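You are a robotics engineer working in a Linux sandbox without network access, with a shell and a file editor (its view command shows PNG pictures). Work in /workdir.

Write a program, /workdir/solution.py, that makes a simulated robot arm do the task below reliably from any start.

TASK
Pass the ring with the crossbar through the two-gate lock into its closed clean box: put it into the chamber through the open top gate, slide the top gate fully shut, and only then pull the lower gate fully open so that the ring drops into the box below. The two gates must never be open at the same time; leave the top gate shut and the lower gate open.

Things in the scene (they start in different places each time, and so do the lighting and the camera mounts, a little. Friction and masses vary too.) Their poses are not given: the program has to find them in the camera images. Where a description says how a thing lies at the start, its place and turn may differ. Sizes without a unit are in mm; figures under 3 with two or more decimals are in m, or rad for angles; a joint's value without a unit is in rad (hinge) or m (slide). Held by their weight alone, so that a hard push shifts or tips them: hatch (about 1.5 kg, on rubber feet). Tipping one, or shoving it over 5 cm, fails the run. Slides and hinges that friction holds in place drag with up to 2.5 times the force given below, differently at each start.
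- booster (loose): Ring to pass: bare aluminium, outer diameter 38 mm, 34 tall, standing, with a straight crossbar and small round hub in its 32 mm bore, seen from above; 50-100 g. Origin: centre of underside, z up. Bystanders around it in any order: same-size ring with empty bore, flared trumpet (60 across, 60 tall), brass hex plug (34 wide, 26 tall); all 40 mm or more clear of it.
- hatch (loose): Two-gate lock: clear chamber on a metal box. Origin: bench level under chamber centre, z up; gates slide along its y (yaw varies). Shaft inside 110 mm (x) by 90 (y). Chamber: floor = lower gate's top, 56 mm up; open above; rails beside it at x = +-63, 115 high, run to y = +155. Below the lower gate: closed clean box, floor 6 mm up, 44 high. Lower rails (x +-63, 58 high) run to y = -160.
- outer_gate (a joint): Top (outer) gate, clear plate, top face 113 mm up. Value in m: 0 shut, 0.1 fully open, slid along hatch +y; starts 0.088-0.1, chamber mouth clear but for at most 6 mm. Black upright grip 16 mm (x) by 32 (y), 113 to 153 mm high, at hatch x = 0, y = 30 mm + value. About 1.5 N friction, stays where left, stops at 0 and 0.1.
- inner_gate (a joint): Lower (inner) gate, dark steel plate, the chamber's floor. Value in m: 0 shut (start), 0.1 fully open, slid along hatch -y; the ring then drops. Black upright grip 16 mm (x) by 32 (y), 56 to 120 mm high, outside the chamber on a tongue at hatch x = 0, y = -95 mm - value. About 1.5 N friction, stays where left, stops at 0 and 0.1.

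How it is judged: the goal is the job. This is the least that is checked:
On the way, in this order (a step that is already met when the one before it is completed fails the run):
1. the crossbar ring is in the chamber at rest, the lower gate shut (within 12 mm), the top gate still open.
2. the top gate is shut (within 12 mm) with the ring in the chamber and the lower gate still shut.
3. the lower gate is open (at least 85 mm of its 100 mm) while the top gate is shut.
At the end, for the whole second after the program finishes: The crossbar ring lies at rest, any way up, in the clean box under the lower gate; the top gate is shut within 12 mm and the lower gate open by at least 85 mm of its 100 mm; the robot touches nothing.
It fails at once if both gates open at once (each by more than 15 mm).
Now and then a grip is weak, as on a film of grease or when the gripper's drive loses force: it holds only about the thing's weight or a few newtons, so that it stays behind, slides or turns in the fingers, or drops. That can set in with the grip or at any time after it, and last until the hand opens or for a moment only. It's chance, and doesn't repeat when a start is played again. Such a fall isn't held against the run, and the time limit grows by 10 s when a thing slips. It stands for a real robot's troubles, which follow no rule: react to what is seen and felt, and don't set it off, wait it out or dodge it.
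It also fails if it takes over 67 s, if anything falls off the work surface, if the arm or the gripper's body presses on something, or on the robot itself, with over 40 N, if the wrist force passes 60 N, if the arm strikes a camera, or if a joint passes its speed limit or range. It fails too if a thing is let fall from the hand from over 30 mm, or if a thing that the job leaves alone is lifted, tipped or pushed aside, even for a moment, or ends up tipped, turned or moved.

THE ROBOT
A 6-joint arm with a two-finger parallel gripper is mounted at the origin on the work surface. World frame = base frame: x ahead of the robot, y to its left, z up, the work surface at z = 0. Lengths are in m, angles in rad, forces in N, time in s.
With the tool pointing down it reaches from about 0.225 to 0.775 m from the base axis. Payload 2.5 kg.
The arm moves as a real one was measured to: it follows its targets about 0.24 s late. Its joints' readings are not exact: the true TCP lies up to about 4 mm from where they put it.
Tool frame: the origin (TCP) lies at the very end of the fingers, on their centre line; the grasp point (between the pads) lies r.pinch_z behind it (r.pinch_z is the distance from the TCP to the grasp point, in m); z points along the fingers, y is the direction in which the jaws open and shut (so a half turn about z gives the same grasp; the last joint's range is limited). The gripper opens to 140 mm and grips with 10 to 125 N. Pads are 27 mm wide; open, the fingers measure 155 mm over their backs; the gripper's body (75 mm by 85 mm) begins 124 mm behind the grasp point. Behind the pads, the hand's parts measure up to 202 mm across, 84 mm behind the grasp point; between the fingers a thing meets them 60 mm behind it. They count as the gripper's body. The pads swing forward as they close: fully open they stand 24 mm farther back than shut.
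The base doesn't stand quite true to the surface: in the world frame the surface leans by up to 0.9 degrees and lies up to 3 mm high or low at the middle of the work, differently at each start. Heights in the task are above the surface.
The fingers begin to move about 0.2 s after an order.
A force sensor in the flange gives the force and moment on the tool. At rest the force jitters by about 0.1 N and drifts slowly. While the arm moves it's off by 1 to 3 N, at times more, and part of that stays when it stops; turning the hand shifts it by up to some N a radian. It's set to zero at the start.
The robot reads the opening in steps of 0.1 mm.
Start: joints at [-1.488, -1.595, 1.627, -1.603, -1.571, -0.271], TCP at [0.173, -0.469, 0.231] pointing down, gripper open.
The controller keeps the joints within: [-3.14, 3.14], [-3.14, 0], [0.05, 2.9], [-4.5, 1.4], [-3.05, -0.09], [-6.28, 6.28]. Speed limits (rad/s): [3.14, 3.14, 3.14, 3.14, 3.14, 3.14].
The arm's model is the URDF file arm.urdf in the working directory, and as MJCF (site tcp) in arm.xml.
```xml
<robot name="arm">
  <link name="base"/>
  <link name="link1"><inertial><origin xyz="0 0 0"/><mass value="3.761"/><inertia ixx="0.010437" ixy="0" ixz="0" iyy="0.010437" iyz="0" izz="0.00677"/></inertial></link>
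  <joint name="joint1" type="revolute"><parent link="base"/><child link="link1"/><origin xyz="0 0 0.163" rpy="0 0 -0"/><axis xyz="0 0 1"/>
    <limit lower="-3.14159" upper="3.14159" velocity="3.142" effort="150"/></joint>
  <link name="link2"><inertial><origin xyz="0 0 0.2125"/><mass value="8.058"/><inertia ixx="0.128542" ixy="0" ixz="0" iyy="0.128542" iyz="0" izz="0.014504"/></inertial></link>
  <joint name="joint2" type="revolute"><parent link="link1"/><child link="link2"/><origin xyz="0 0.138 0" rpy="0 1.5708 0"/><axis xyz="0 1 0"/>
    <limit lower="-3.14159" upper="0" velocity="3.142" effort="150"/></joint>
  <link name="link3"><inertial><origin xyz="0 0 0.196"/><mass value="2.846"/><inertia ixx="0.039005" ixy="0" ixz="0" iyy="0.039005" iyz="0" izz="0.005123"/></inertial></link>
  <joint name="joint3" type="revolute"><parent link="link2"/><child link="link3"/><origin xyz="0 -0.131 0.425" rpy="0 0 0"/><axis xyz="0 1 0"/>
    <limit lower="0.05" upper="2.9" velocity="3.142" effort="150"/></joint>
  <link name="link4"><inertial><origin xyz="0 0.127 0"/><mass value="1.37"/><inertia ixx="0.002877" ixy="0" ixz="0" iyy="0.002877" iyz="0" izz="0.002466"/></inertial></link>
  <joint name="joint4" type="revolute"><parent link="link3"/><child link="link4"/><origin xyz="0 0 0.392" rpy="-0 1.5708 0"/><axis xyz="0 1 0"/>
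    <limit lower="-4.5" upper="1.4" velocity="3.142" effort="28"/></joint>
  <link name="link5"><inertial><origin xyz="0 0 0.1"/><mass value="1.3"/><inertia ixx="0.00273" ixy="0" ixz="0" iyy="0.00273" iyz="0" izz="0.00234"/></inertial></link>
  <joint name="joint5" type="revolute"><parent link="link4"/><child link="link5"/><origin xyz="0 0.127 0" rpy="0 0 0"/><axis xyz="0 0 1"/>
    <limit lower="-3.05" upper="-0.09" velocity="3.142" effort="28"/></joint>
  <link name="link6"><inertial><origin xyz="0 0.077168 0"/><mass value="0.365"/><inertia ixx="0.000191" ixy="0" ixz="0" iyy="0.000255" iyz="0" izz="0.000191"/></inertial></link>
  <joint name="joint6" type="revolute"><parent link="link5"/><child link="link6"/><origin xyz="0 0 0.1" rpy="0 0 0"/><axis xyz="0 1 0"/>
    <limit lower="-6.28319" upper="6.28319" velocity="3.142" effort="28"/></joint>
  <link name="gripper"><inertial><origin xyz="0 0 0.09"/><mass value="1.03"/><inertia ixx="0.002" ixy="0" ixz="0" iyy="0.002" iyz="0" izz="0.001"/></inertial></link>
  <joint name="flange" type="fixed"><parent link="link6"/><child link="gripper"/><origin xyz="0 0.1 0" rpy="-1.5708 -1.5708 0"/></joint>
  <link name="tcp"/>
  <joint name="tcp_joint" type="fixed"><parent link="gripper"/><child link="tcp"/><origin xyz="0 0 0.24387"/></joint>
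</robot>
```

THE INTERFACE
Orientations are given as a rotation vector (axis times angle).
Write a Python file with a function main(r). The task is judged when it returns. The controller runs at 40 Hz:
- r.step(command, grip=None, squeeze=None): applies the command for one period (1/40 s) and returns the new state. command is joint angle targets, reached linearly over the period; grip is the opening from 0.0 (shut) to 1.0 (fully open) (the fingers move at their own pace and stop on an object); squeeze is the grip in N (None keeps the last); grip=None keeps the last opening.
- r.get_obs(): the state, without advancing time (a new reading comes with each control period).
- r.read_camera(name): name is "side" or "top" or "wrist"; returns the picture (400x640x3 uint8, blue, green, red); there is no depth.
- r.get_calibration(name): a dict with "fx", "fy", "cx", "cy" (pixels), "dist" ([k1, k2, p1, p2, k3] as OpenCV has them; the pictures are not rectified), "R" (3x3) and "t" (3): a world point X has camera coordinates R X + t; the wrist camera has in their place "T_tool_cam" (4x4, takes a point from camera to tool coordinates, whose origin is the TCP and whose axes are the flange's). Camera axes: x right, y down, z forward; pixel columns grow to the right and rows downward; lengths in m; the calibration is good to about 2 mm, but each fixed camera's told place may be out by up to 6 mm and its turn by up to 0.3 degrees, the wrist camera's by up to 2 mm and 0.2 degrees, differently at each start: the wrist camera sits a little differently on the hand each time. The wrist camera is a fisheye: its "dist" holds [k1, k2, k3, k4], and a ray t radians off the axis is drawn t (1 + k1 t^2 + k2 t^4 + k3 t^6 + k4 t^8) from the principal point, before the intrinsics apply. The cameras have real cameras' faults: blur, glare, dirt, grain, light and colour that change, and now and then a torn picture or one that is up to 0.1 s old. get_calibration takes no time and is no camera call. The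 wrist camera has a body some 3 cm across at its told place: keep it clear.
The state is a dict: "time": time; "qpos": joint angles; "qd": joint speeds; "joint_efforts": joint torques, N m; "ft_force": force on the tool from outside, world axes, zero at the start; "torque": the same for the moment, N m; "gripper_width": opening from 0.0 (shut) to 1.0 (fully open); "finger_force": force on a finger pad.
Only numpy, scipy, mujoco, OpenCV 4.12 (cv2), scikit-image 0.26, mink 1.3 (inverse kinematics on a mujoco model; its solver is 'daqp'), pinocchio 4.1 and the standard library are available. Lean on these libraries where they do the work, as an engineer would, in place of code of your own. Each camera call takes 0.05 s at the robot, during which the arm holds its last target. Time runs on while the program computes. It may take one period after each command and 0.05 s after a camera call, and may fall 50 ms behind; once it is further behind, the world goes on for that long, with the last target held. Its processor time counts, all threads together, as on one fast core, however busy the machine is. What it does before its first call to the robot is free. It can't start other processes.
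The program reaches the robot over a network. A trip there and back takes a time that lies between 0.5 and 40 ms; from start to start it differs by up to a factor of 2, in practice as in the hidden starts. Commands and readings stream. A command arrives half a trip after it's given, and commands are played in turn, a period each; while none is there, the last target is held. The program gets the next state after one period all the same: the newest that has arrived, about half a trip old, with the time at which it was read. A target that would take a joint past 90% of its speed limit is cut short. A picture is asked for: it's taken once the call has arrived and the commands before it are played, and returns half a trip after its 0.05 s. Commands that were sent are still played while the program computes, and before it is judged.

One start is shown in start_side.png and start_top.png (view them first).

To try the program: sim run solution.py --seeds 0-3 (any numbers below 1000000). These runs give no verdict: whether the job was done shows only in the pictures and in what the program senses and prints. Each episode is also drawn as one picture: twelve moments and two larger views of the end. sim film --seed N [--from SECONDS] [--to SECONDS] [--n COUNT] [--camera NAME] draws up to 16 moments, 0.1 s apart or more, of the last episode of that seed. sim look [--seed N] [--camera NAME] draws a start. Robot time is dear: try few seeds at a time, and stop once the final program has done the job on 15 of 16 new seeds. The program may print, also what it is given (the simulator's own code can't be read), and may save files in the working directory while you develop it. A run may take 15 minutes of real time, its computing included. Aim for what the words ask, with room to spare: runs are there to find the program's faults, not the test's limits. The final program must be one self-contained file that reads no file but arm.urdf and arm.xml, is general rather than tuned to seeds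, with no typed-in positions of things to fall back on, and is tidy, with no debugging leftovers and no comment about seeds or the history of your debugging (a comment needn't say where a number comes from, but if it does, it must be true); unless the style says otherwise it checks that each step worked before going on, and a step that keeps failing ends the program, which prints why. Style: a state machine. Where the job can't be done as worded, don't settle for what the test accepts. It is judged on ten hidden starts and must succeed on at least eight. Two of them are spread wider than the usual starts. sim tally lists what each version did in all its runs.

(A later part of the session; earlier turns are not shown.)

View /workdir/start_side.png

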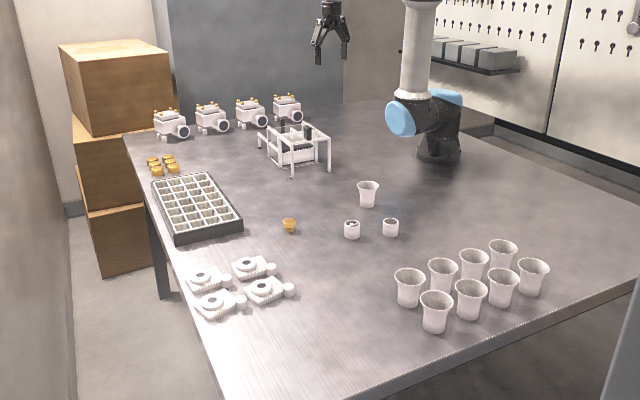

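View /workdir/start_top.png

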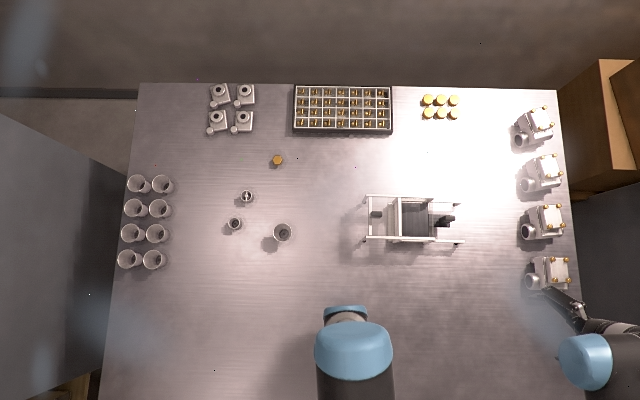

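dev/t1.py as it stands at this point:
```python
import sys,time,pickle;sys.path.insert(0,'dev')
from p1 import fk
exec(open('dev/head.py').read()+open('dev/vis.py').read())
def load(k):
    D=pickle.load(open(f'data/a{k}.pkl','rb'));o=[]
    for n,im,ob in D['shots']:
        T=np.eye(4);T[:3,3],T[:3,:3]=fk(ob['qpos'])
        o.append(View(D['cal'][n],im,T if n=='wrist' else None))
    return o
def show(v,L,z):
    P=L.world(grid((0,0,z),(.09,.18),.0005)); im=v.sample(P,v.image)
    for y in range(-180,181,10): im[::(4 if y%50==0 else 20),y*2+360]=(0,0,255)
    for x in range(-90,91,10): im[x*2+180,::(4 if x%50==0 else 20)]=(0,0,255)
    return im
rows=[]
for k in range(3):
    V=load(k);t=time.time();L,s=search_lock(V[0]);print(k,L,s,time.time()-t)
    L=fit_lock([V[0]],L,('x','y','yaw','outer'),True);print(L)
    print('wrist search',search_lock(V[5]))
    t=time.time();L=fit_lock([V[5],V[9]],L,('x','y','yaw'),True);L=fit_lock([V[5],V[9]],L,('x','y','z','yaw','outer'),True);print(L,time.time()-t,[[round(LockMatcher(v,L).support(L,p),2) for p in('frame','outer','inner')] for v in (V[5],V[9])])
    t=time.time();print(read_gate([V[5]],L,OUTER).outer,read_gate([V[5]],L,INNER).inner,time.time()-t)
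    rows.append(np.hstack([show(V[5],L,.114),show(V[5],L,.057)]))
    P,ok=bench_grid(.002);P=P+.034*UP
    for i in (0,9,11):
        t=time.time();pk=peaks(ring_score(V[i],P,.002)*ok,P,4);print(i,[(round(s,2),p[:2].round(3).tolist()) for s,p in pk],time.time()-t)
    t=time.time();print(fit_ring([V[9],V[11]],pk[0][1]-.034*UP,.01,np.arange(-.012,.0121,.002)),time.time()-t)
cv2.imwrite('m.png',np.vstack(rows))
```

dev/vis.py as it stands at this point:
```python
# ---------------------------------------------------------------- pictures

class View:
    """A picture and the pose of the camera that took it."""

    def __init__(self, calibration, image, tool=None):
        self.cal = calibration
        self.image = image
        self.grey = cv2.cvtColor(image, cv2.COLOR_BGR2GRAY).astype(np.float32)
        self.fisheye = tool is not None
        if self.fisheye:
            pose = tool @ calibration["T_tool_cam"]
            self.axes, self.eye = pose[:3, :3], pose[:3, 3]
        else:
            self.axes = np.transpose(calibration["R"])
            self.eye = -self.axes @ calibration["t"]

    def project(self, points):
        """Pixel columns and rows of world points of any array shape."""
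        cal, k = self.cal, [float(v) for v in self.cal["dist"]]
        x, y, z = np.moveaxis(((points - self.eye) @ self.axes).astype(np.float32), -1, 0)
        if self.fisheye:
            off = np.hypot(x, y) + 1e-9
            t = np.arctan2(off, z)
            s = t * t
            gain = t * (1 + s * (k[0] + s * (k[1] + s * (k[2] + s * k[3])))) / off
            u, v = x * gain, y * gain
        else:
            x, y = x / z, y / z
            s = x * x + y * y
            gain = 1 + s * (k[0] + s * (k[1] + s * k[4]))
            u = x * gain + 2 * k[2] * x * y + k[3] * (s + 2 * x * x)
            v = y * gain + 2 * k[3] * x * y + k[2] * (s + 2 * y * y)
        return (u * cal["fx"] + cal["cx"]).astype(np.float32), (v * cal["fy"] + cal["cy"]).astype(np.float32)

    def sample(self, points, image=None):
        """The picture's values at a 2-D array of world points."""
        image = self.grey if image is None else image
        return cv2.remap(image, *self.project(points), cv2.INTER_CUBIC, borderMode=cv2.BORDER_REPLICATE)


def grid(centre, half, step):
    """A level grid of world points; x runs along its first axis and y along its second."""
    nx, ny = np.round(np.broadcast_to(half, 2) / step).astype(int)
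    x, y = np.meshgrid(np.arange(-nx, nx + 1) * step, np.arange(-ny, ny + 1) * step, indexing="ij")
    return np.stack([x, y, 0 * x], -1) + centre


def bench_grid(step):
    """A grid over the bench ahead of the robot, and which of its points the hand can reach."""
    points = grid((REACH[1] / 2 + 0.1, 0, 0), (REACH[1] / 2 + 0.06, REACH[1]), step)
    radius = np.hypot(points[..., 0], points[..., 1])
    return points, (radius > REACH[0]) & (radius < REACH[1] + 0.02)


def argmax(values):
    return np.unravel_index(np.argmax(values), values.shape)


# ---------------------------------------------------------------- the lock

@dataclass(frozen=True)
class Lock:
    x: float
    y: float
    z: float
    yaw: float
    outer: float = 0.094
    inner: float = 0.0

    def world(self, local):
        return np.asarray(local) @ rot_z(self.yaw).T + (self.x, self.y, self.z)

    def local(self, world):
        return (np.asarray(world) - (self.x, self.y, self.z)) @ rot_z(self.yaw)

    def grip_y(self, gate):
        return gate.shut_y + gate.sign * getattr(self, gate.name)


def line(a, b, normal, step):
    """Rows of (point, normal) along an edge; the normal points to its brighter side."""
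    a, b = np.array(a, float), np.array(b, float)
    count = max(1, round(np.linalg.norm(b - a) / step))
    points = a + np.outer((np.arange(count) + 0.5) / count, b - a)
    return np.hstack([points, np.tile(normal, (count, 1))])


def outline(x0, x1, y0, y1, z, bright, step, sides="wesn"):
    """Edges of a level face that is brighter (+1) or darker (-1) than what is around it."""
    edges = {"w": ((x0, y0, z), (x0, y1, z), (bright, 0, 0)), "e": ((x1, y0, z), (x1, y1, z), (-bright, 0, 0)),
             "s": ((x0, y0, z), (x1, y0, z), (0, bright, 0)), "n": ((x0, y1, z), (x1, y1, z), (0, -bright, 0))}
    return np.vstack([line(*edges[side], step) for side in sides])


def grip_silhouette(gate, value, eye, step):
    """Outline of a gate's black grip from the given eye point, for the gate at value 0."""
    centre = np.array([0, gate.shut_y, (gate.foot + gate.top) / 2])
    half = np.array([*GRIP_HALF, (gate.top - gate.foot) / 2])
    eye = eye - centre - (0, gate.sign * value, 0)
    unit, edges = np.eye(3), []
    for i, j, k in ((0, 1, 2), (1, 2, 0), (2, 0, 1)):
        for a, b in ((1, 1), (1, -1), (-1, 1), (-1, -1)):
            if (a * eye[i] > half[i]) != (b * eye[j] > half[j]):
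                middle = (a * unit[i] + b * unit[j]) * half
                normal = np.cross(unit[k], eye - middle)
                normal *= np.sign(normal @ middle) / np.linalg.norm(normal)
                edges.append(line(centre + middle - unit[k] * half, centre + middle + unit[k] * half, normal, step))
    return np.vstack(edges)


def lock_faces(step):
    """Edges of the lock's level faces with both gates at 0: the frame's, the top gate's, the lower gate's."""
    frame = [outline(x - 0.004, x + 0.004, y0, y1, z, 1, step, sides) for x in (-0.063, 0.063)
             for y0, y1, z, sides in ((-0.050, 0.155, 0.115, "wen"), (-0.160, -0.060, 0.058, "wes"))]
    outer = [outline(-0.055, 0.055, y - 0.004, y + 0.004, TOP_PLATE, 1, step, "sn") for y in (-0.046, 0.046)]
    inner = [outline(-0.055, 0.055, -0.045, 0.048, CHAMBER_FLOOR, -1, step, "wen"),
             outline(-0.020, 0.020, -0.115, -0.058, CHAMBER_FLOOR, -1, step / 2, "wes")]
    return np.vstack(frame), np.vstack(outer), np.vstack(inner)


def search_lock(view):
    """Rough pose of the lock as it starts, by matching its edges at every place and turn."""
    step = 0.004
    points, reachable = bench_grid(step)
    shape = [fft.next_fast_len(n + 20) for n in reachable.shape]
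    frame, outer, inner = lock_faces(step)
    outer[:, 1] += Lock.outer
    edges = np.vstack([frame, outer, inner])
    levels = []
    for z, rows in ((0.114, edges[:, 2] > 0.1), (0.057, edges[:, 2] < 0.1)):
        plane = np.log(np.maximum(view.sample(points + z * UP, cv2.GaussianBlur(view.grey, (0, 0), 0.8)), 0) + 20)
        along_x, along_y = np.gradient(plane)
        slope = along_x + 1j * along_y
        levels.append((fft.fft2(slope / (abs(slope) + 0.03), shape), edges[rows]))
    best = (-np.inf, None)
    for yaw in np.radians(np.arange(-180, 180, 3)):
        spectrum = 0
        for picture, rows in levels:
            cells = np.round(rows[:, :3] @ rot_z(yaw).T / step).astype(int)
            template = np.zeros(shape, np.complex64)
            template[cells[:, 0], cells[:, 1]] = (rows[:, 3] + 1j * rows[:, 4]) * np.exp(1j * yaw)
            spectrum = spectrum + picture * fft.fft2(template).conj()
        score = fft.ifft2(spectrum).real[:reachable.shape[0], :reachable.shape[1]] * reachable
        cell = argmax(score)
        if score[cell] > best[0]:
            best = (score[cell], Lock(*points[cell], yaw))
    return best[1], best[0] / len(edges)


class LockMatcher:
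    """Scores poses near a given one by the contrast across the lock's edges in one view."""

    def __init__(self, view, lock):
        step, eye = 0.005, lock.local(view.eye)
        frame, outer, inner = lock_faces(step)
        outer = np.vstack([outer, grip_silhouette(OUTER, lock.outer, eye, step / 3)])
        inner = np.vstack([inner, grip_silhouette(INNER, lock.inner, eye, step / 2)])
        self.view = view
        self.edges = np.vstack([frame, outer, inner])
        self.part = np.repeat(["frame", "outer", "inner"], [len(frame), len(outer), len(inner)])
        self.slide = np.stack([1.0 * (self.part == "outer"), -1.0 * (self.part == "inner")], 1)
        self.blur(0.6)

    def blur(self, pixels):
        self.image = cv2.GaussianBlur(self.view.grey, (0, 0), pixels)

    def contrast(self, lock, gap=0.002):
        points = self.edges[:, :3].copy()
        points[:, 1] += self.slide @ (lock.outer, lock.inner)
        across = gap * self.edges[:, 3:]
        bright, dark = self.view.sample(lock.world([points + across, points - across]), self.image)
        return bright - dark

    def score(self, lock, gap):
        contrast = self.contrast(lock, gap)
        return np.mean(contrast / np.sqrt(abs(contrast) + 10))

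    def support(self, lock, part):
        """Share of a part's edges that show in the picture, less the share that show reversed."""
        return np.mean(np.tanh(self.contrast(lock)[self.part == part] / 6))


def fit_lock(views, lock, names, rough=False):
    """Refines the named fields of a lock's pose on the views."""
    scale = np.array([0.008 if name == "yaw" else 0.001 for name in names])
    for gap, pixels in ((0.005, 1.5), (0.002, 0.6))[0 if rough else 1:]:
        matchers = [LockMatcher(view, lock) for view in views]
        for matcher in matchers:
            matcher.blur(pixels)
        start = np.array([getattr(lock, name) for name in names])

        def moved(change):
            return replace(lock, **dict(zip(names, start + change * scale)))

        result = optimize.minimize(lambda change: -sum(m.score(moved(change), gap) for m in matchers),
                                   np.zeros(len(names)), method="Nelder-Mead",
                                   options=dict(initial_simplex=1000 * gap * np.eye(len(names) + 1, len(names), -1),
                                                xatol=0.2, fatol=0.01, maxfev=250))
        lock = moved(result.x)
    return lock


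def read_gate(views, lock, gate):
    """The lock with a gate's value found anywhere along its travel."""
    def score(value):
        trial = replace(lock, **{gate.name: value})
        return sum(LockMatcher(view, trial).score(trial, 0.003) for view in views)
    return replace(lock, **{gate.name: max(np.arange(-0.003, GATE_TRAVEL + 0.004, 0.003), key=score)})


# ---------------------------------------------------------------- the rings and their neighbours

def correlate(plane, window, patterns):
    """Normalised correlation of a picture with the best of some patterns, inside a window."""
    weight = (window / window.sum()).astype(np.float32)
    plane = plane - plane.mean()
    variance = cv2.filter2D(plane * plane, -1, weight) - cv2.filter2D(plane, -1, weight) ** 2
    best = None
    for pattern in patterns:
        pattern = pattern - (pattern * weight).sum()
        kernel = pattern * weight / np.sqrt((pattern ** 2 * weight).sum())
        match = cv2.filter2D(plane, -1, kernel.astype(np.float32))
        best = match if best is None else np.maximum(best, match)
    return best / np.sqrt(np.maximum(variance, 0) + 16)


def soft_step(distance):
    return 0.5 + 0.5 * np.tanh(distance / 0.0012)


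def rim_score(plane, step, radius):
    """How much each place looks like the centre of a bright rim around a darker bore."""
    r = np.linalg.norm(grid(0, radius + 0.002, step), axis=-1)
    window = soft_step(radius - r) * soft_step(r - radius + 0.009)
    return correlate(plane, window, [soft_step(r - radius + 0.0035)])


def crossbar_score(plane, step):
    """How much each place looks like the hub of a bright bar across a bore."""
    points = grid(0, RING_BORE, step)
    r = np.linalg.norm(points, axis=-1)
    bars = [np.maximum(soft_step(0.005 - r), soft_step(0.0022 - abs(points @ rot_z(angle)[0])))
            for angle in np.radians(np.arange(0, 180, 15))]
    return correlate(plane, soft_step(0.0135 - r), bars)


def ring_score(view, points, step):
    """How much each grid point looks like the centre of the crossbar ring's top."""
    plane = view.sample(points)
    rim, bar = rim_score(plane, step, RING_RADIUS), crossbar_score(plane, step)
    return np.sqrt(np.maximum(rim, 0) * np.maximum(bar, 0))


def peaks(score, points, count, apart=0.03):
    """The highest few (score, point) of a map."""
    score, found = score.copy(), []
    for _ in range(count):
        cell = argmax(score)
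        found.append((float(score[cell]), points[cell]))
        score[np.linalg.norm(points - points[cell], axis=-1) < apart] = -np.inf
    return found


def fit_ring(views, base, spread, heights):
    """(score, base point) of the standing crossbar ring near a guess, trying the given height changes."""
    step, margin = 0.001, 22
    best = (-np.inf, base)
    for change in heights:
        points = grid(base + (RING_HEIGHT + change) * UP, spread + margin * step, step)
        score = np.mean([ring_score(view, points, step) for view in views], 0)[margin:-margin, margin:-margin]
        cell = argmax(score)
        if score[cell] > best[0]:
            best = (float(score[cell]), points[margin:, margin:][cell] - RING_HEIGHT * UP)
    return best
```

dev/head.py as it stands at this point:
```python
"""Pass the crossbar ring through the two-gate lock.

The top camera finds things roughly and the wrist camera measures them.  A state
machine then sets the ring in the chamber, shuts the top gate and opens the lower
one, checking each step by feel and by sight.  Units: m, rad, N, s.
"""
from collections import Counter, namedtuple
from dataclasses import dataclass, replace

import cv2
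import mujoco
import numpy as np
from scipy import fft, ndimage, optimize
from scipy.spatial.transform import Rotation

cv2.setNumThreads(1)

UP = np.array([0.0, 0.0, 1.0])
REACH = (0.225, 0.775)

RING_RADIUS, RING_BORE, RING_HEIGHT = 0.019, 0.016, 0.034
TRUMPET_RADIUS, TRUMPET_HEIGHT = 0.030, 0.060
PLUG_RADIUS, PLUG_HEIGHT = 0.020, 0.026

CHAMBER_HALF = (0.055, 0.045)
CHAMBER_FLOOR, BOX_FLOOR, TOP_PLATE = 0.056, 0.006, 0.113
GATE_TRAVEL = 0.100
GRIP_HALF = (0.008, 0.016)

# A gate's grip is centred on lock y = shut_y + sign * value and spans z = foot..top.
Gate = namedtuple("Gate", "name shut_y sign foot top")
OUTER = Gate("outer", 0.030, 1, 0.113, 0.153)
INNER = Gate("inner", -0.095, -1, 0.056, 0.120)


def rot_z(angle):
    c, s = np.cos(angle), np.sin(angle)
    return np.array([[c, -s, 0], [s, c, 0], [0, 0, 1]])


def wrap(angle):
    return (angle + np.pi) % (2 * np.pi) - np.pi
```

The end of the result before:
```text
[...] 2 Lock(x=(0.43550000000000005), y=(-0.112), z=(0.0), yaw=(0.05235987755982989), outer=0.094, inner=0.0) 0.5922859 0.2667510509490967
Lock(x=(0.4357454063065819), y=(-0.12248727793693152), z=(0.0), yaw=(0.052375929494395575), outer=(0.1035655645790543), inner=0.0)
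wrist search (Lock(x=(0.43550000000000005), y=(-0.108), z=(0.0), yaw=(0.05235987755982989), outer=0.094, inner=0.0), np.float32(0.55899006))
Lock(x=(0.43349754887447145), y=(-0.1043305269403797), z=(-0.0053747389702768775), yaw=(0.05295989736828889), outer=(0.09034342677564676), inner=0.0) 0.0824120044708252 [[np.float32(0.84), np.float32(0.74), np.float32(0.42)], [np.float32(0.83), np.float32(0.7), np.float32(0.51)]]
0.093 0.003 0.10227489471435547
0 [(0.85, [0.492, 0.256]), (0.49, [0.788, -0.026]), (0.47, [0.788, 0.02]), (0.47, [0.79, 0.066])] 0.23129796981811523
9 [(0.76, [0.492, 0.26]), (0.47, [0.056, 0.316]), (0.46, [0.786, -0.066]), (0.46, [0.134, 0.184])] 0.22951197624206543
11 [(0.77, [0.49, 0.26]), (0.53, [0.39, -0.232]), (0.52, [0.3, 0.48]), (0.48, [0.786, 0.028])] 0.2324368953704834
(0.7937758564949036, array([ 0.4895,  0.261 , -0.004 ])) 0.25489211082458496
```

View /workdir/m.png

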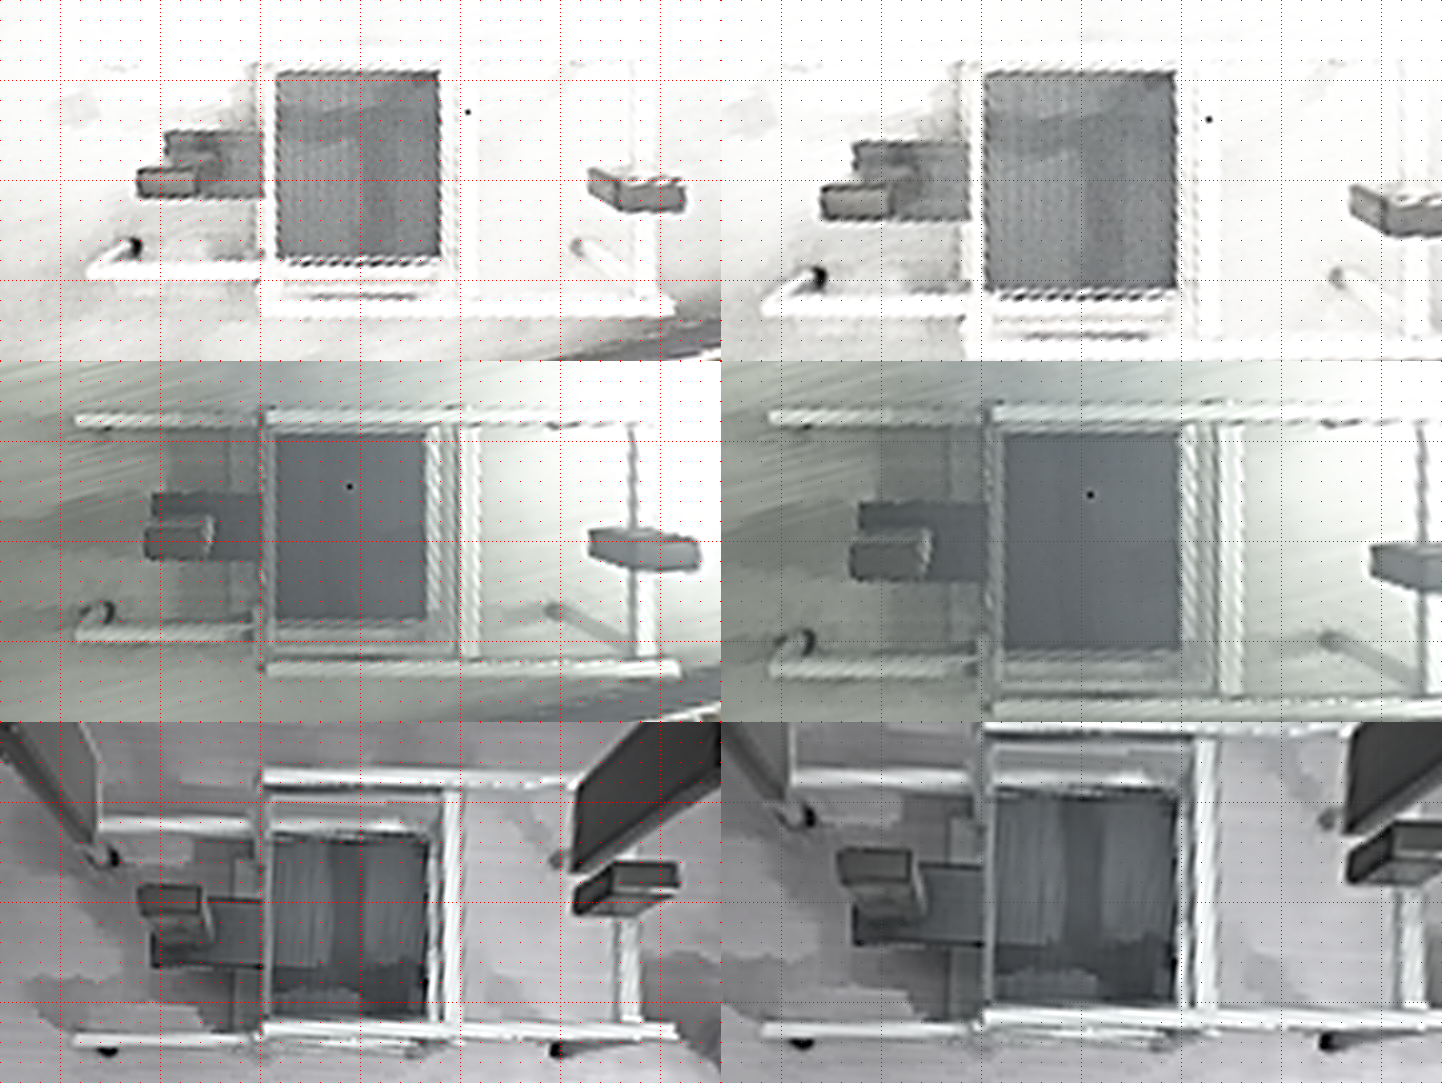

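```bash
cd /workdir; python - <<'E'
s=open('dev/vis.py').read()
s=s.replace("for y in (-0.046, 0.046)]","for y in (-0.0445, 0.0445)]").replace("outline(-0.020, 0.020, -0.115,","outline(-0.020, 0.020, -0.114,")
s=s.replace('''def search_lock(view):
    """Rough pose of the lock as it starts, by matching its edges at every place and turn."""
    step = 0.004
    points, reachable = bench_grid(step)
''','''def search_lock(view):
    """Rough pose of the lock as it starts, by matching its edges at every place and turn."""
    step = 0.004
    points, reachable = bench_grid(step)
''').replace("return best[1], best[0] / len(edges)","return best[1]")
s=s.replace('''    def grip_y(self, gate):
        return gate.shut_y + gate.sign * getattr(self, gate.name)
''','''    def value(self, gate):
        return getattr(self, gate.name)

    def grip_y(self, gate):
        return gate.shut_y + gate.sign * self.value(gate)

    def covers(self, points):
        """Whether world points lie over the lock's chamber or between its rails."""
        local = self.local(points)
        return (abs(local[..., 0]) < 0.067) & (abs(local[..., 1]) < 0.160)

    def obstacles(self):
        """The rails and grips as upright cylinders."""
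        spots = [((x, y, 0.115 if y > -0.06 else 0.058), 0.005)
                 for x in (-0.063, 0.063) for y in np.arange(-0.16, 0.156, 0.015)]
        spots += [((x, y, 0.115), 0.005) for x in np.arange(-0.045, 0.046, 0.015)
                  for y in (-0.047, 0.047, self.outer + 0.047)]
        spots += [((0, self.grip_y(gate), gate.top), 0.018) for gate in (OUTER, INNER)]
        return [Obstacle(self.world(top), radius) for top, radius in spots]
''')
s+='''def find_bystanders(views, ring, lock):
    """The empty ring, the trumpet and the plug near the crossbar ring, as far as they are seen."""
    step, found = 0.002, []

    def yellow(view, points):
        blue, green, red = np.moveaxis(view.sample(points, view.image).astype(np.float32), -1, 0)
        return cv2.GaussianBlur(np.minimum(red, green + 20) - blue, (0, 0), 4) / 50

    def rim(radius):
        return lambda view, points: rim_score(view.sample(points), step, radius)

    for measure, radius, height in ((yellow, PLUG_RADIUS, PLUG_HEIGHT),
                                    (rim(TRUMPET_RADIUS), TRUMPET_RADIUS, TRUMPET_HEIGHT),
                                    (rim(RING_RADIUS), RING_RADIUS, RING_HEIGHT)):
        points = grid(ring + height * UP, 0.2, step)
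        free = ~lock.covers(points)
        for other in [ring] + [obstacle.top for obstacle in found]:
            free &= np.linalg.norm((points - other)[..., :2], axis=-1) > 0.04
        score = np.mean([measure(view, points) for view in views], 0) * free
        if score.max() > 0.45:
            found.append(Obstacle(points[argmax(score)], radius))
    return found


'''
open('dev/vis.py','w').write(s)
s=open('dev/head.py').read()
s=s.replace('''0.056, 0.120)
''','''0.056, 0.120)

# An upright cylinder that the hand must keep clear of.
Obstacle = namedtuple("Obstacle", "top radius")
''')
open('dev/head.py','w').write(s)
E
cat > dev/arm.py <<'E'
# ---------------------------------------------------------------- the arm

class StepFailed(Exception):
    """A step went wrong; the machine goes on at the state named `resume`, or repeats the step."""

    def __init__(self, reason, resume=None):
        super().__init__(reason)
        self.resume = resume


class Arm:
    """Straight moves with the tool pointing down.  Yaw is the heading of the tool's x axis."""

    PERIOD = 0.025
    LEAD = 0.10             # targets lead by this long, which takes out part of the servo's lag
    JOINT_SPEED = 1.9
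    STROKE = 0.140

    def __init__(self, robot):
        self.model = mujoco.MjModel.from_xml_path("arm.xml")
        self.data = mujoco.MjData(self.model)
        self.robot = robot
        self.calibration = {name: robot.get_calibration(name) for name in ("top", "wrist")}
        self.state = robot.get_obs()
        self.q = np.array(self.state["qpos"])
        pose = self.forward(self.q)
        self.target, self.yaw = pose[:3, 3], np.arctan2(pose[1, 0], pose[0, 0])
        self.forces = deque([np.array(self.state["ft_force"])], maxlen=8)
        self.grip, self.squeeze = 1.0, None
        self.watch = None       # called after every period; may raise StepFailed

    def forward(self, q):
        self.data.qpos[:] = q
        mujoco.mj_kinematics(self.model, self.data)
        pose = np.eye(4)
        pose[:3, :3], pose[:3, 3] = self.data.site("tcp").xmat.reshape(3, 3), self.data.site("tcp").xpos
        return pose

    def inverse(self, position, yaw, q):
        goal, jacobian = rot_z(yaw) @ np.diag([1, -1, -1]), np.zeros((6, 6))
        for _ in range(20):
            pose = self.forward(q)
            error = np.r_[position - pose[:3, 3], cv2.Rodrigues(goal @ pose[:3, :3].T)[0].ravel()]
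            if abs(error).max() < 2e-5:
                if np.all((q > self.model.jnt_range[:, 0] + 0.03) & (q < self.model.jnt_range[:, 1] - 0.03)):
                    return q
                break
            mujoco.mj_comPos(self.model, self.data)
            mujoco.mj_jacSite(self.model, self.data, jacobian[:3], jacobian[3:], self.data.site("tcp").id)
            q = q + np.linalg.solve(jacobian, error)
        raise StepFailed(f"{np.round(position, 3)} is out of reach")

    @property
    def position(self):
        return self.forward(self.state["qpos"])[:3, 3]

    @property
    def opening(self):
        return self.state["gripper_width"] * self.STROKE

    @property
    def force(self):
        return np.mean(list(self.forces)[-2:], 0)

    def resting_force(self):
        return np.mean(self.forces, 0)

    def nearest_yaw(self, yaw, period=np.pi):
        """The yaw, give or take whole periods, that needs least turning without winding up the wrist."""
        options = yaw + period * np.arange(-4, 5)
        options = options[abs(options) < 1.25 * np.pi]
        return options[np.argmin(abs(options - self.yaw))]

    def step(self, position=None, yaw=None):
        """One control period towards the given pose, or holding the last one."""
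        q = self.q
        if position is not None:
            yaw = self.yaw if yaw is None else yaw
            q = self.inverse(position, yaw, q)
            self.target, self.yaw = np.array(position), yaw
        self.state = self.robot.step(q + (q - self.q) * self.LEAD / self.PERIOD, self.grip, self.squeeze)
        self.q = q
        self.forces.append(np.array(self.state["ft_force"]))
        if self.watch:
            self.watch()

    def wait(self, seconds):
        for _ in range(round(seconds / self.PERIOD)):
            self.step()

    def settle(self):
        for _ in range(30):
            if abs(self.q - self.state["qpos"]).max() < 0.001:
                break
            self.step()

    def move(self, goal, yaw=None, speed=0.5, guard=None, settle=True):
        """A smooth straight move; with a guard it backs off if the force changes by that much."""
        start, start_yaw = self.target, self.yaw
        shift, turn = goal - start, (0 if yaw is None else yaw - start_yaw)
        path = [self.q]
        for share in np.linspace(0, 1, 13)[1:]:
            path.append(self.inverse(start + share * shift, start_yaw + share * turn, path[-1]))
        length, swing = np.linalg.norm(shift), 12 * abs(np.diff(path, axis=0)).max()
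        seconds = max(1.6 * length / speed, 1.6 * swing / self.JOINT_SPEED, 1.8 * length ** 0.5, 0.9 * swing ** 0.5)
        count = int(seconds / self.PERIOD) + 2
        rest = self.resting_force()
        for i in range(1, count + 1):
            share = (1 - np.cos(np.pi * i / count)) / 2
            self.step(start + share * shift, start_yaw + share * turn)
            if guard and np.linalg.norm(self.force - rest) > guard:
                self.stop()
                self.move(start)
                raise StepFailed("the hand met something on its way")
        if settle:
            self.settle()

    def stop(self):
        """Drops what is left of the motion and holds the present place."""
        self.target = self.position
        self.q = self.inverse(self.target, self.yaw, self.q)
        self.step()

    def feel(self, direction, free, limit, threshold, fast, slow=0.008):
        """Moves fast for about `free`, then creeps on up to `limit`; True if it met resistance."""
        start, rest = self.target, self.resting_force()
        travelled, speed, drag = 0.0, 0.0, [0.0]
        while travelled < limit:
            speed = min(speed + 0.3 * self.PERIOD, fast, np.sqrt(slow ** 2 + 0.3 * max(free - travelled, 0)))
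            travelled += speed * self.PERIOD
            self.step(start + travelled * direction)
            drag.append((rest - self.force) @ direction)
            if drag[-1] - np.median(drag[-30:]) > threshold or drag[-1] > 3 * threshold:
                self.stop()
                return True
        self.settle()
        return False

    def set_fingers(self, opening, squeeze=None):
        self.grip, self.squeeze = opening / self.STROKE, squeeze

    def fingers(self, opening, squeeze=None):
        """Moves the fingers, waits until they have stopped and returns their opening."""
        self.set_fingers(opening, squeeze)
        self.wait(0.25)
        history = []
        while len(history) < 60 and (len(history) < 5 or np.ptp(history[-5:]) > 0.0004):
            self.step()
            history.append(self.opening)
        return self.opening

    def look(self, camera="wrist", frames=3):
        """The median of a few pictures taken at rest, which takes out grain and torn frames."""
        self.wait(0.1)
        image = np.sort([self.robot.read_camera(camera) for _ in range(frames)], 0)[frames // 2]
        self.state = self.robot.get_obs()
        return View(self.calibration[camera], image, self.forward(self.state["qpos"]) if camera == "wrist" else None)


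def clearance(tip, yaw, opening, obstacles):
    """Least level gap between the obstacles and the hand, brought straight down to `tip`."""
    gaps = [0.1]
    for top, radius in obstacles:
        rise = top[2] - tip[2] + 0.01
        if rise > 0:
            half = (np.interp(rise, (0.05, 0.07, 0.11, 0.14), (0.014, 0.020, 0.020, 0.040)),
                    np.interp(rise, (0.04, 0.09), (opening / 2 + 0.008, opening / 4 + 0.070)))
            outside = abs((top - tip) @ rot_z(yaw))[:2] - half
            gaps.append(np.linalg.norm(np.maximum(outside, 0)) - radius)
    return min(gaps)


E
cat > dev/job.py <<'E'
# ---------------------------------------------------------------- the job

class Job:
    """The state machine.  Each state is a method that returns the next state's name."""

    TRIES = 4
    CRUISE = 0.185          # fingertip height that clears everything on the bench
    RING_SEEN = 0.55        # score above which a match is the crossbar ring
    RING_OPENING, RING_SQUEEZE = 0.064, 25.0
    GATE_OPENING, GATE_SQUEEZE = 0.052, 12.0
    GATE_TOLERANCE = 0.005

    def __init__(self, robot):
        self.arm = Arm(robot)
        self.top_view = None
        self.lock = None
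        self.ring = None        # centre of the ring's underside
        self.ring_views = []
        self.bystanders = []

    def run(self):
        state, failures = "find_lock", Counter()
        while state != "done":
            self.say(state)
            try:
                state = getattr(self, state)()
            except StepFailed as failure:
                self.say(f"{state} failed: {failure}")
                failures[state] += 1
                self.withdraw()
                if failures[state] == self.TRIES:
                    self.say(f"giving up, as {state} keeps failing: {failure}")
                    return
                state = failure.resume or state
        self.say("done: the ring is in the clean box, the top gate shut and the lower gate open")

    def say(self, text):
        print(f"{self.arm.state['time']:5.1f} s  {text}")

    # ---- shared moves

    def withdraw(self):
        self.arm.watch = None
        self.rise()

    def rise(self):
        if self.arm.target[2] < self.CRUISE - 0.001:
            self.arm.move(np.r_[self.arm.target[:2], self.CRUISE], settle=False)

    def view_from(self, spot, yaw):
        """A wrist picture with the camera as nearly above a spot as the arm's reach allows."""
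        self.rise()
        self.arm.set_fingers(Arm.STROKE)
        camera = self.arm.calibration["wrist"]["T_tool_cam"][:3, 3]
        tip = (spot - rot_z(yaw) @ (camera * (1, -1, -1)))[:2]
        radius = np.linalg.norm(tip)
        self.arm.move(np.r_[tip * np.clip(radius, REACH[0] + 0.04, REACH[1] - 0.03) / radius, self.CRUISE], yaw)
        return self.arm.look()

    def gate_yaw(self):
        """The yaw with the jaws along the gates' travel and the camera on the side away from the base."""
        lock = self.lock
        outward = rot_z(lock.yaw)[:2, 0] @ (lock.x, lock.y) > 0
        return self.arm.nearest_yaw(lock.yaw + (0 if outward else np.pi), 2 * np.pi)

    def view_lock(self, y):
        return self.view_from(self.lock.world((0, y, 0)), self.gate_yaw())

    def support(self, views, part):
        return np.mean([LockMatcher(view, self.lock).support(self.lock, part) for view in views])

    def measure_gates(self, y):
        """Updates the lock's place and both gates' values from one look."""
        view = self.view_lock(y)
        for gate in (OUTER, INNER):
            self.lock = read_gate([view], self.lock, gate)
        self.lock = fit_lock([view], self.lock, ("x", "y", "yaw", "outer", "inner"), rough=True)
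        self.say(f"gates: top {1000 * self.lock.outer:.0f} mm, lower {1000 * self.lock.inner:.0f} mm open")
        return view

    def slide(self, gate, value):
        """Takes a gate by its grip and slides it until its stop is felt."""
        arm, lock = self.arm, self.lock
        travel = gate.sign * (value - lock.value(gate))
        direction = rot_z(lock.yaw)[:, 1] * np.sign(travel)
        # A small lead makes the closing fingers nudge the gate on its way, not against the stop behind it.
        lead = min(0.002, abs(travel))
        grip = lock.world((0, lock.grip_y(gate), gate.top - 0.024)) + lead * direction
        arm.set_fingers(self.GATE_OPENING)
        arm.move(np.r_[grip[:2], self.CRUISE], self.gate_yaw())
        arm.move(grip, speed=0.12, guard=10)
        width = arm.fingers(0, self.GATE_SQUEEZE)
        held = abs(width - 2 * GRIP_HALF[1]) < 0.006
        if held:
            left = abs(travel) - lead
            stopped = arm.feel(direction, left - 0.005, left + 0.008, threshold=3.5, fast=0.07)
            self.say(f"slid {1000 * (arm.target - grip) @ direction:.0f} of {1000 * left:.0f} mm, stop felt: {stopped}")
        arm.fingers(self.GATE_OPENING)
        self.rise()

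    # ---- states

    def find_lock(self):
        self.top_view = self.arm.look("top")
        self.lock = search_lock(self.top_view)
        return "measure_lock"

    def measure_lock(self):
        views = [self.view_lock(-0.07)]
        self.lock = search_lock(views[0])
        views.append(self.view_lock(0.09))
        self.lock = fit_lock(views, self.lock, ("x", "y", "yaw", "outer"), rough=True)
        self.lock = fit_lock(views, self.lock, ("x", "y", "z", "yaw", "outer"), rough=True)
        support = [self.support(views, part) for part in ("frame", "outer", "inner")]
        self.say(f"{self.lock} {np.round(support, 2)}")
        if np.mean(support) < 0.35:
            raise StepFailed("the lock's edges do not match the pictures")
        return "find_ring"

    def find_ring(self):
        step = 0.002
        points, reachable = bench_grid(step)
        points = points + (self.lock.z + RING_HEIGHT) * UP
        score = ring_score(self.top_view, points, step) * reachable * ~self.lock.covers(points)
        found = peaks(score, points, 3)
        self.say(f"{[(round(s, 2), p.round(3)) for s, p in found]}")
        guess = found[0][1] - RING_HEIGHT * UP
        yaw = self.arm.nearest_yaw(np.arctan2(guess[1], guess[0]), 2 * np.pi)
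        side = 0.05 * rot_z(yaw)[:, 1]
        self.ring_views = [self.view_from(guess - side, yaw), self.view_from(guess + side, yaw)]
        score, self.ring = fit_ring(self.ring_views, guess, 0.018, np.arange(-0.009, 0.0091, 0.003))
        self.say(f"ring {score:.2f} {self.ring}")
        if score < self.RING_SEEN:
            raise StepFailed("no crossbar ring there")
        self.bystanders = find_bystanders(self.ring_views, self.ring, self.lock)
        self.say(f"{[(o.top.round(3), o.radius) for o in self.bystanders]}")
        return "pick_ring"

    def pick_ring(self):
        arm = self.arm
        tip = self.ring + 0.011 * UP
        obstacles = self.bystanders + self.lock.obstacles()
        yaws = [arm.nearest_yaw(self.lock.yaw + angle) for angle in np.radians(np.arange(0, 180, 10))]
        drop_yaw = arm.nearest_yaw(self.lock.yaw + np.pi / 2)
        yaw = max(yaws, key=lambda yaw: min(clearance(tip, yaw, self.RING_OPENING, obstacles), 0.03)
                  - 0.002 * abs(yaw - arm.yaw) - 0.002 * abs(np.sin(yaw - drop_yaw)))
        self.say(f"yaw {yaw:.2f} clearance {clearance(tip, yaw, self.RING_OPENING, obstacles):.3f}")
        arm.set_fingers(self.RING_OPENING)
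        arm.move(np.r_[tip[:2], self.CRUISE], yaw, settle=False)
        arm.move(tip + 0.045 * UP)
        view = arm.look()
        self.say(f"near {fit_ring([view], self.ring, 0.008, [0])}")
        arm.move(tip, speed=0.1, guard=10)
        width = arm.fingers(0, self.RING_SQUEEZE)
        self.say(f"width {width:.4f} {arm.state['finger_force']:.1f}")
        if abs(width - 2 * RING_RADIUS) > 0.006:
            arm.fingers(self.RING_OPENING)
            raise StepFailed("the fingers did not close on the ring", "find_ring")
        return "place_ring"

    def watch_ring(self):
        if self.arm.opening < 0.025:
            self.arm.watch = None
            raise StepFailed("the ring slipped out of the fingers", "find_ring")

    def place_ring(self):
        arm, lock = self.arm, self.lock
        arm.watch = self.watch_ring
        arm.move(np.r_[arm.target[:2], self.CRUISE + 0.01], settle=False)
        spot = lock.world((0, -0.004, CHAMBER_FLOOR + 0.011))
        arm.move(np.r_[spot[:2], self.CRUISE + 0.01], arm.nearest_yaw(lock.yaw + np.pi / 2), settle=False)
        arm.move(spot + 0.032 * UP)
        arm.wait(0.1)
        touched = arm.feel(-UP, 0.026, 0.040, threshold=3.0, fast=0.03)
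        self.say(f"touched {touched} {(arm.target - spot).round(4)}")
        arm.watch = None
        arm.fingers(0.056)
        self.rise()
        return "check_chamber"

    def check_chamber(self):
        view = self.measure_gates(0.03)
        score, base = fit_ring([view], self.lock.world((0, 0, CHAMBER_FLOOR)), 0.036, [0])
        self.say(f"chamber {score:.2f} {self.lock.local(base).round(3)}")
        return "shut_top_gate"

    def shut_top_gate(self):
        self.slide(OUTER, 0)
        self.measure_gates(-0.03)
        if self.lock.outer > self.GATE_TOLERANCE:
            raise StepFailed("the top gate is not shut")
        return "open_lower_gate"

    def open_lower_gate(self):
        self.slide(INNER, GATE_TRAVEL)
        self.measure_gates(-0.07)
        if self.lock.inner < GATE_TRAVEL - self.GATE_TOLERANCE:
            raise StepFailed("the lower gate is not fully open")
        return "check_box"

    def check_box(self):
        self.view_lock(0)
        return "done"


def main(r):
    Job(r).run()
E
sed -i 's/from collections import Counter, namedtuple/from collections import Counter, deque, namedtuple/; /Rotation/d' dev/head.py
cat > dev/rec.py <<'E'

_main=main
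def main(r):
    import pickle,os
    rec={'views':[],'log':[],'say':[]}
    L=Arm.look; S=Arm.step; Y=Job.say
    def look(s,camera='wrist',*a,**k):
        v=L(s,camera,*a,**k); rec['views'].append((s.state['time'],v.cal,v.image,s.forward(s.state['qpos']) if camera=='wrist' else None)); return v
    def step(s,*a,**k):
        try: S(s,*a,**k)
        finally:
            o=s.state; rec['log'].append(np.r_[o['time'],s.target,s.position,o['ft_force'],s.opening,o['finger_force'],s.yaw])
    def say(s,t):
        rec['say'].append((s.arm.state['time'],t,None if s.lock is None else dict(s.lock.__dict__),s.ring)); Y(s,t)
    Arm.look=look; Arm.step=step; Job.say=say
    try: _main(r)
    finally:
        n=f"data/r{os.getpid()}_{int(abs(rec['views'][0][1]['t'][0])*1e6)}.pkl"; pickle.dump(rec,open(n,'wb')); print('REC',n)
E
cat > dev/go.sh <<'E'
# usage: go.sh seeds [extra]
cd /workdir; cat dev/head.py dev/vis.py dev/arm.py dev/job.py > solution.py
cat solution.py $2 dev/rec.py > dev/run.py
sim run dev/run.py --seeds $1 > dev/out.txt 2>&1
python - <<'P'
import re,os
seed=None
for l in open('dev/out.txt'):
    m=re.match(r'seed (\d+):',l)
    if m: seed=m.group(1)
    m=re.search(r'REC (\S+)',l)
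    if m: os.rename(m.group(1),f'data/s{seed}.pkl'); continue
    print(re.sub(r'(\.\d{4})\d+',r'\1',re.sub(r'np.float64|array','',l)),end='')
P
E
bash dev/go.sh 0-0
```

```text
seed 0: ran (40.49 s, 1.63 s of it while the program computed)
  peaks (forces smoothed over 0.04 s; joint_speed as a share of its limit): {'wrist_N': 32.14, 'joint_speed': 0.56}
  printed:
      0.0 s  find_lock
      0.3 s  measure_lock
      4.2 s  Lock(x=(0.5878), y=(-0.1597), z=(0.0007), yaw=(-0.2901), outer=(0.1002), inner=0.0) [0.64 0.77 0.78]
      4.2 s  find_ring
      4.2 s  [(0.63, ([0.598, 0.388, 0.035])), (0.41, ([ 0.79 , -0.046,  0.035])), (0.4, ([0.322, 0.59 , 0.035]))]
      7.5 s  ring 0.68 [ 0.5895      0.388      -0.0082]
      7.5 s  [(([0.458, 0.208, 0.018]), 0.02), (([0.618, 0.326, 0.026]), 0.019)]
      7.5 s  pick_ring
      7.5 s  yaw 1.63 clearance 0.031
      9.9 s  near (0.5064, ([ 0.5915    ,  0.385     , -0.0082]))
     11.3 s  width 0.0377 33.1
     11.3 s  place_ring
     17.8 s  touched False [ 0.      0.     -0.0081]
     18.9 s  check_chamber
     20.9 s  gates: top 99 mm, lower 1 mm open
     20.9 s  chamber 0.78 [-0.001 -0.006  0.056]
     20.9 s  shut_top_gate
     27.4 s  slid 105 of 97 mm, stop felt: False
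     29.4 s  gates: top -7 mm, lower 9 mm open
     29.4 s  open_lower_gate
     35.6 s  slid 97 of 89 mm, stop felt: False
     37.9 s  gates: top -9 mm, lower 107 mm open
     37.9 s  check_box
     39.2 s  done: the ring is in the clean box, the top gate shut and the lower gate open
seed 0 drawn, picture: /workdir/pics/film_6_0.png
1 run
```

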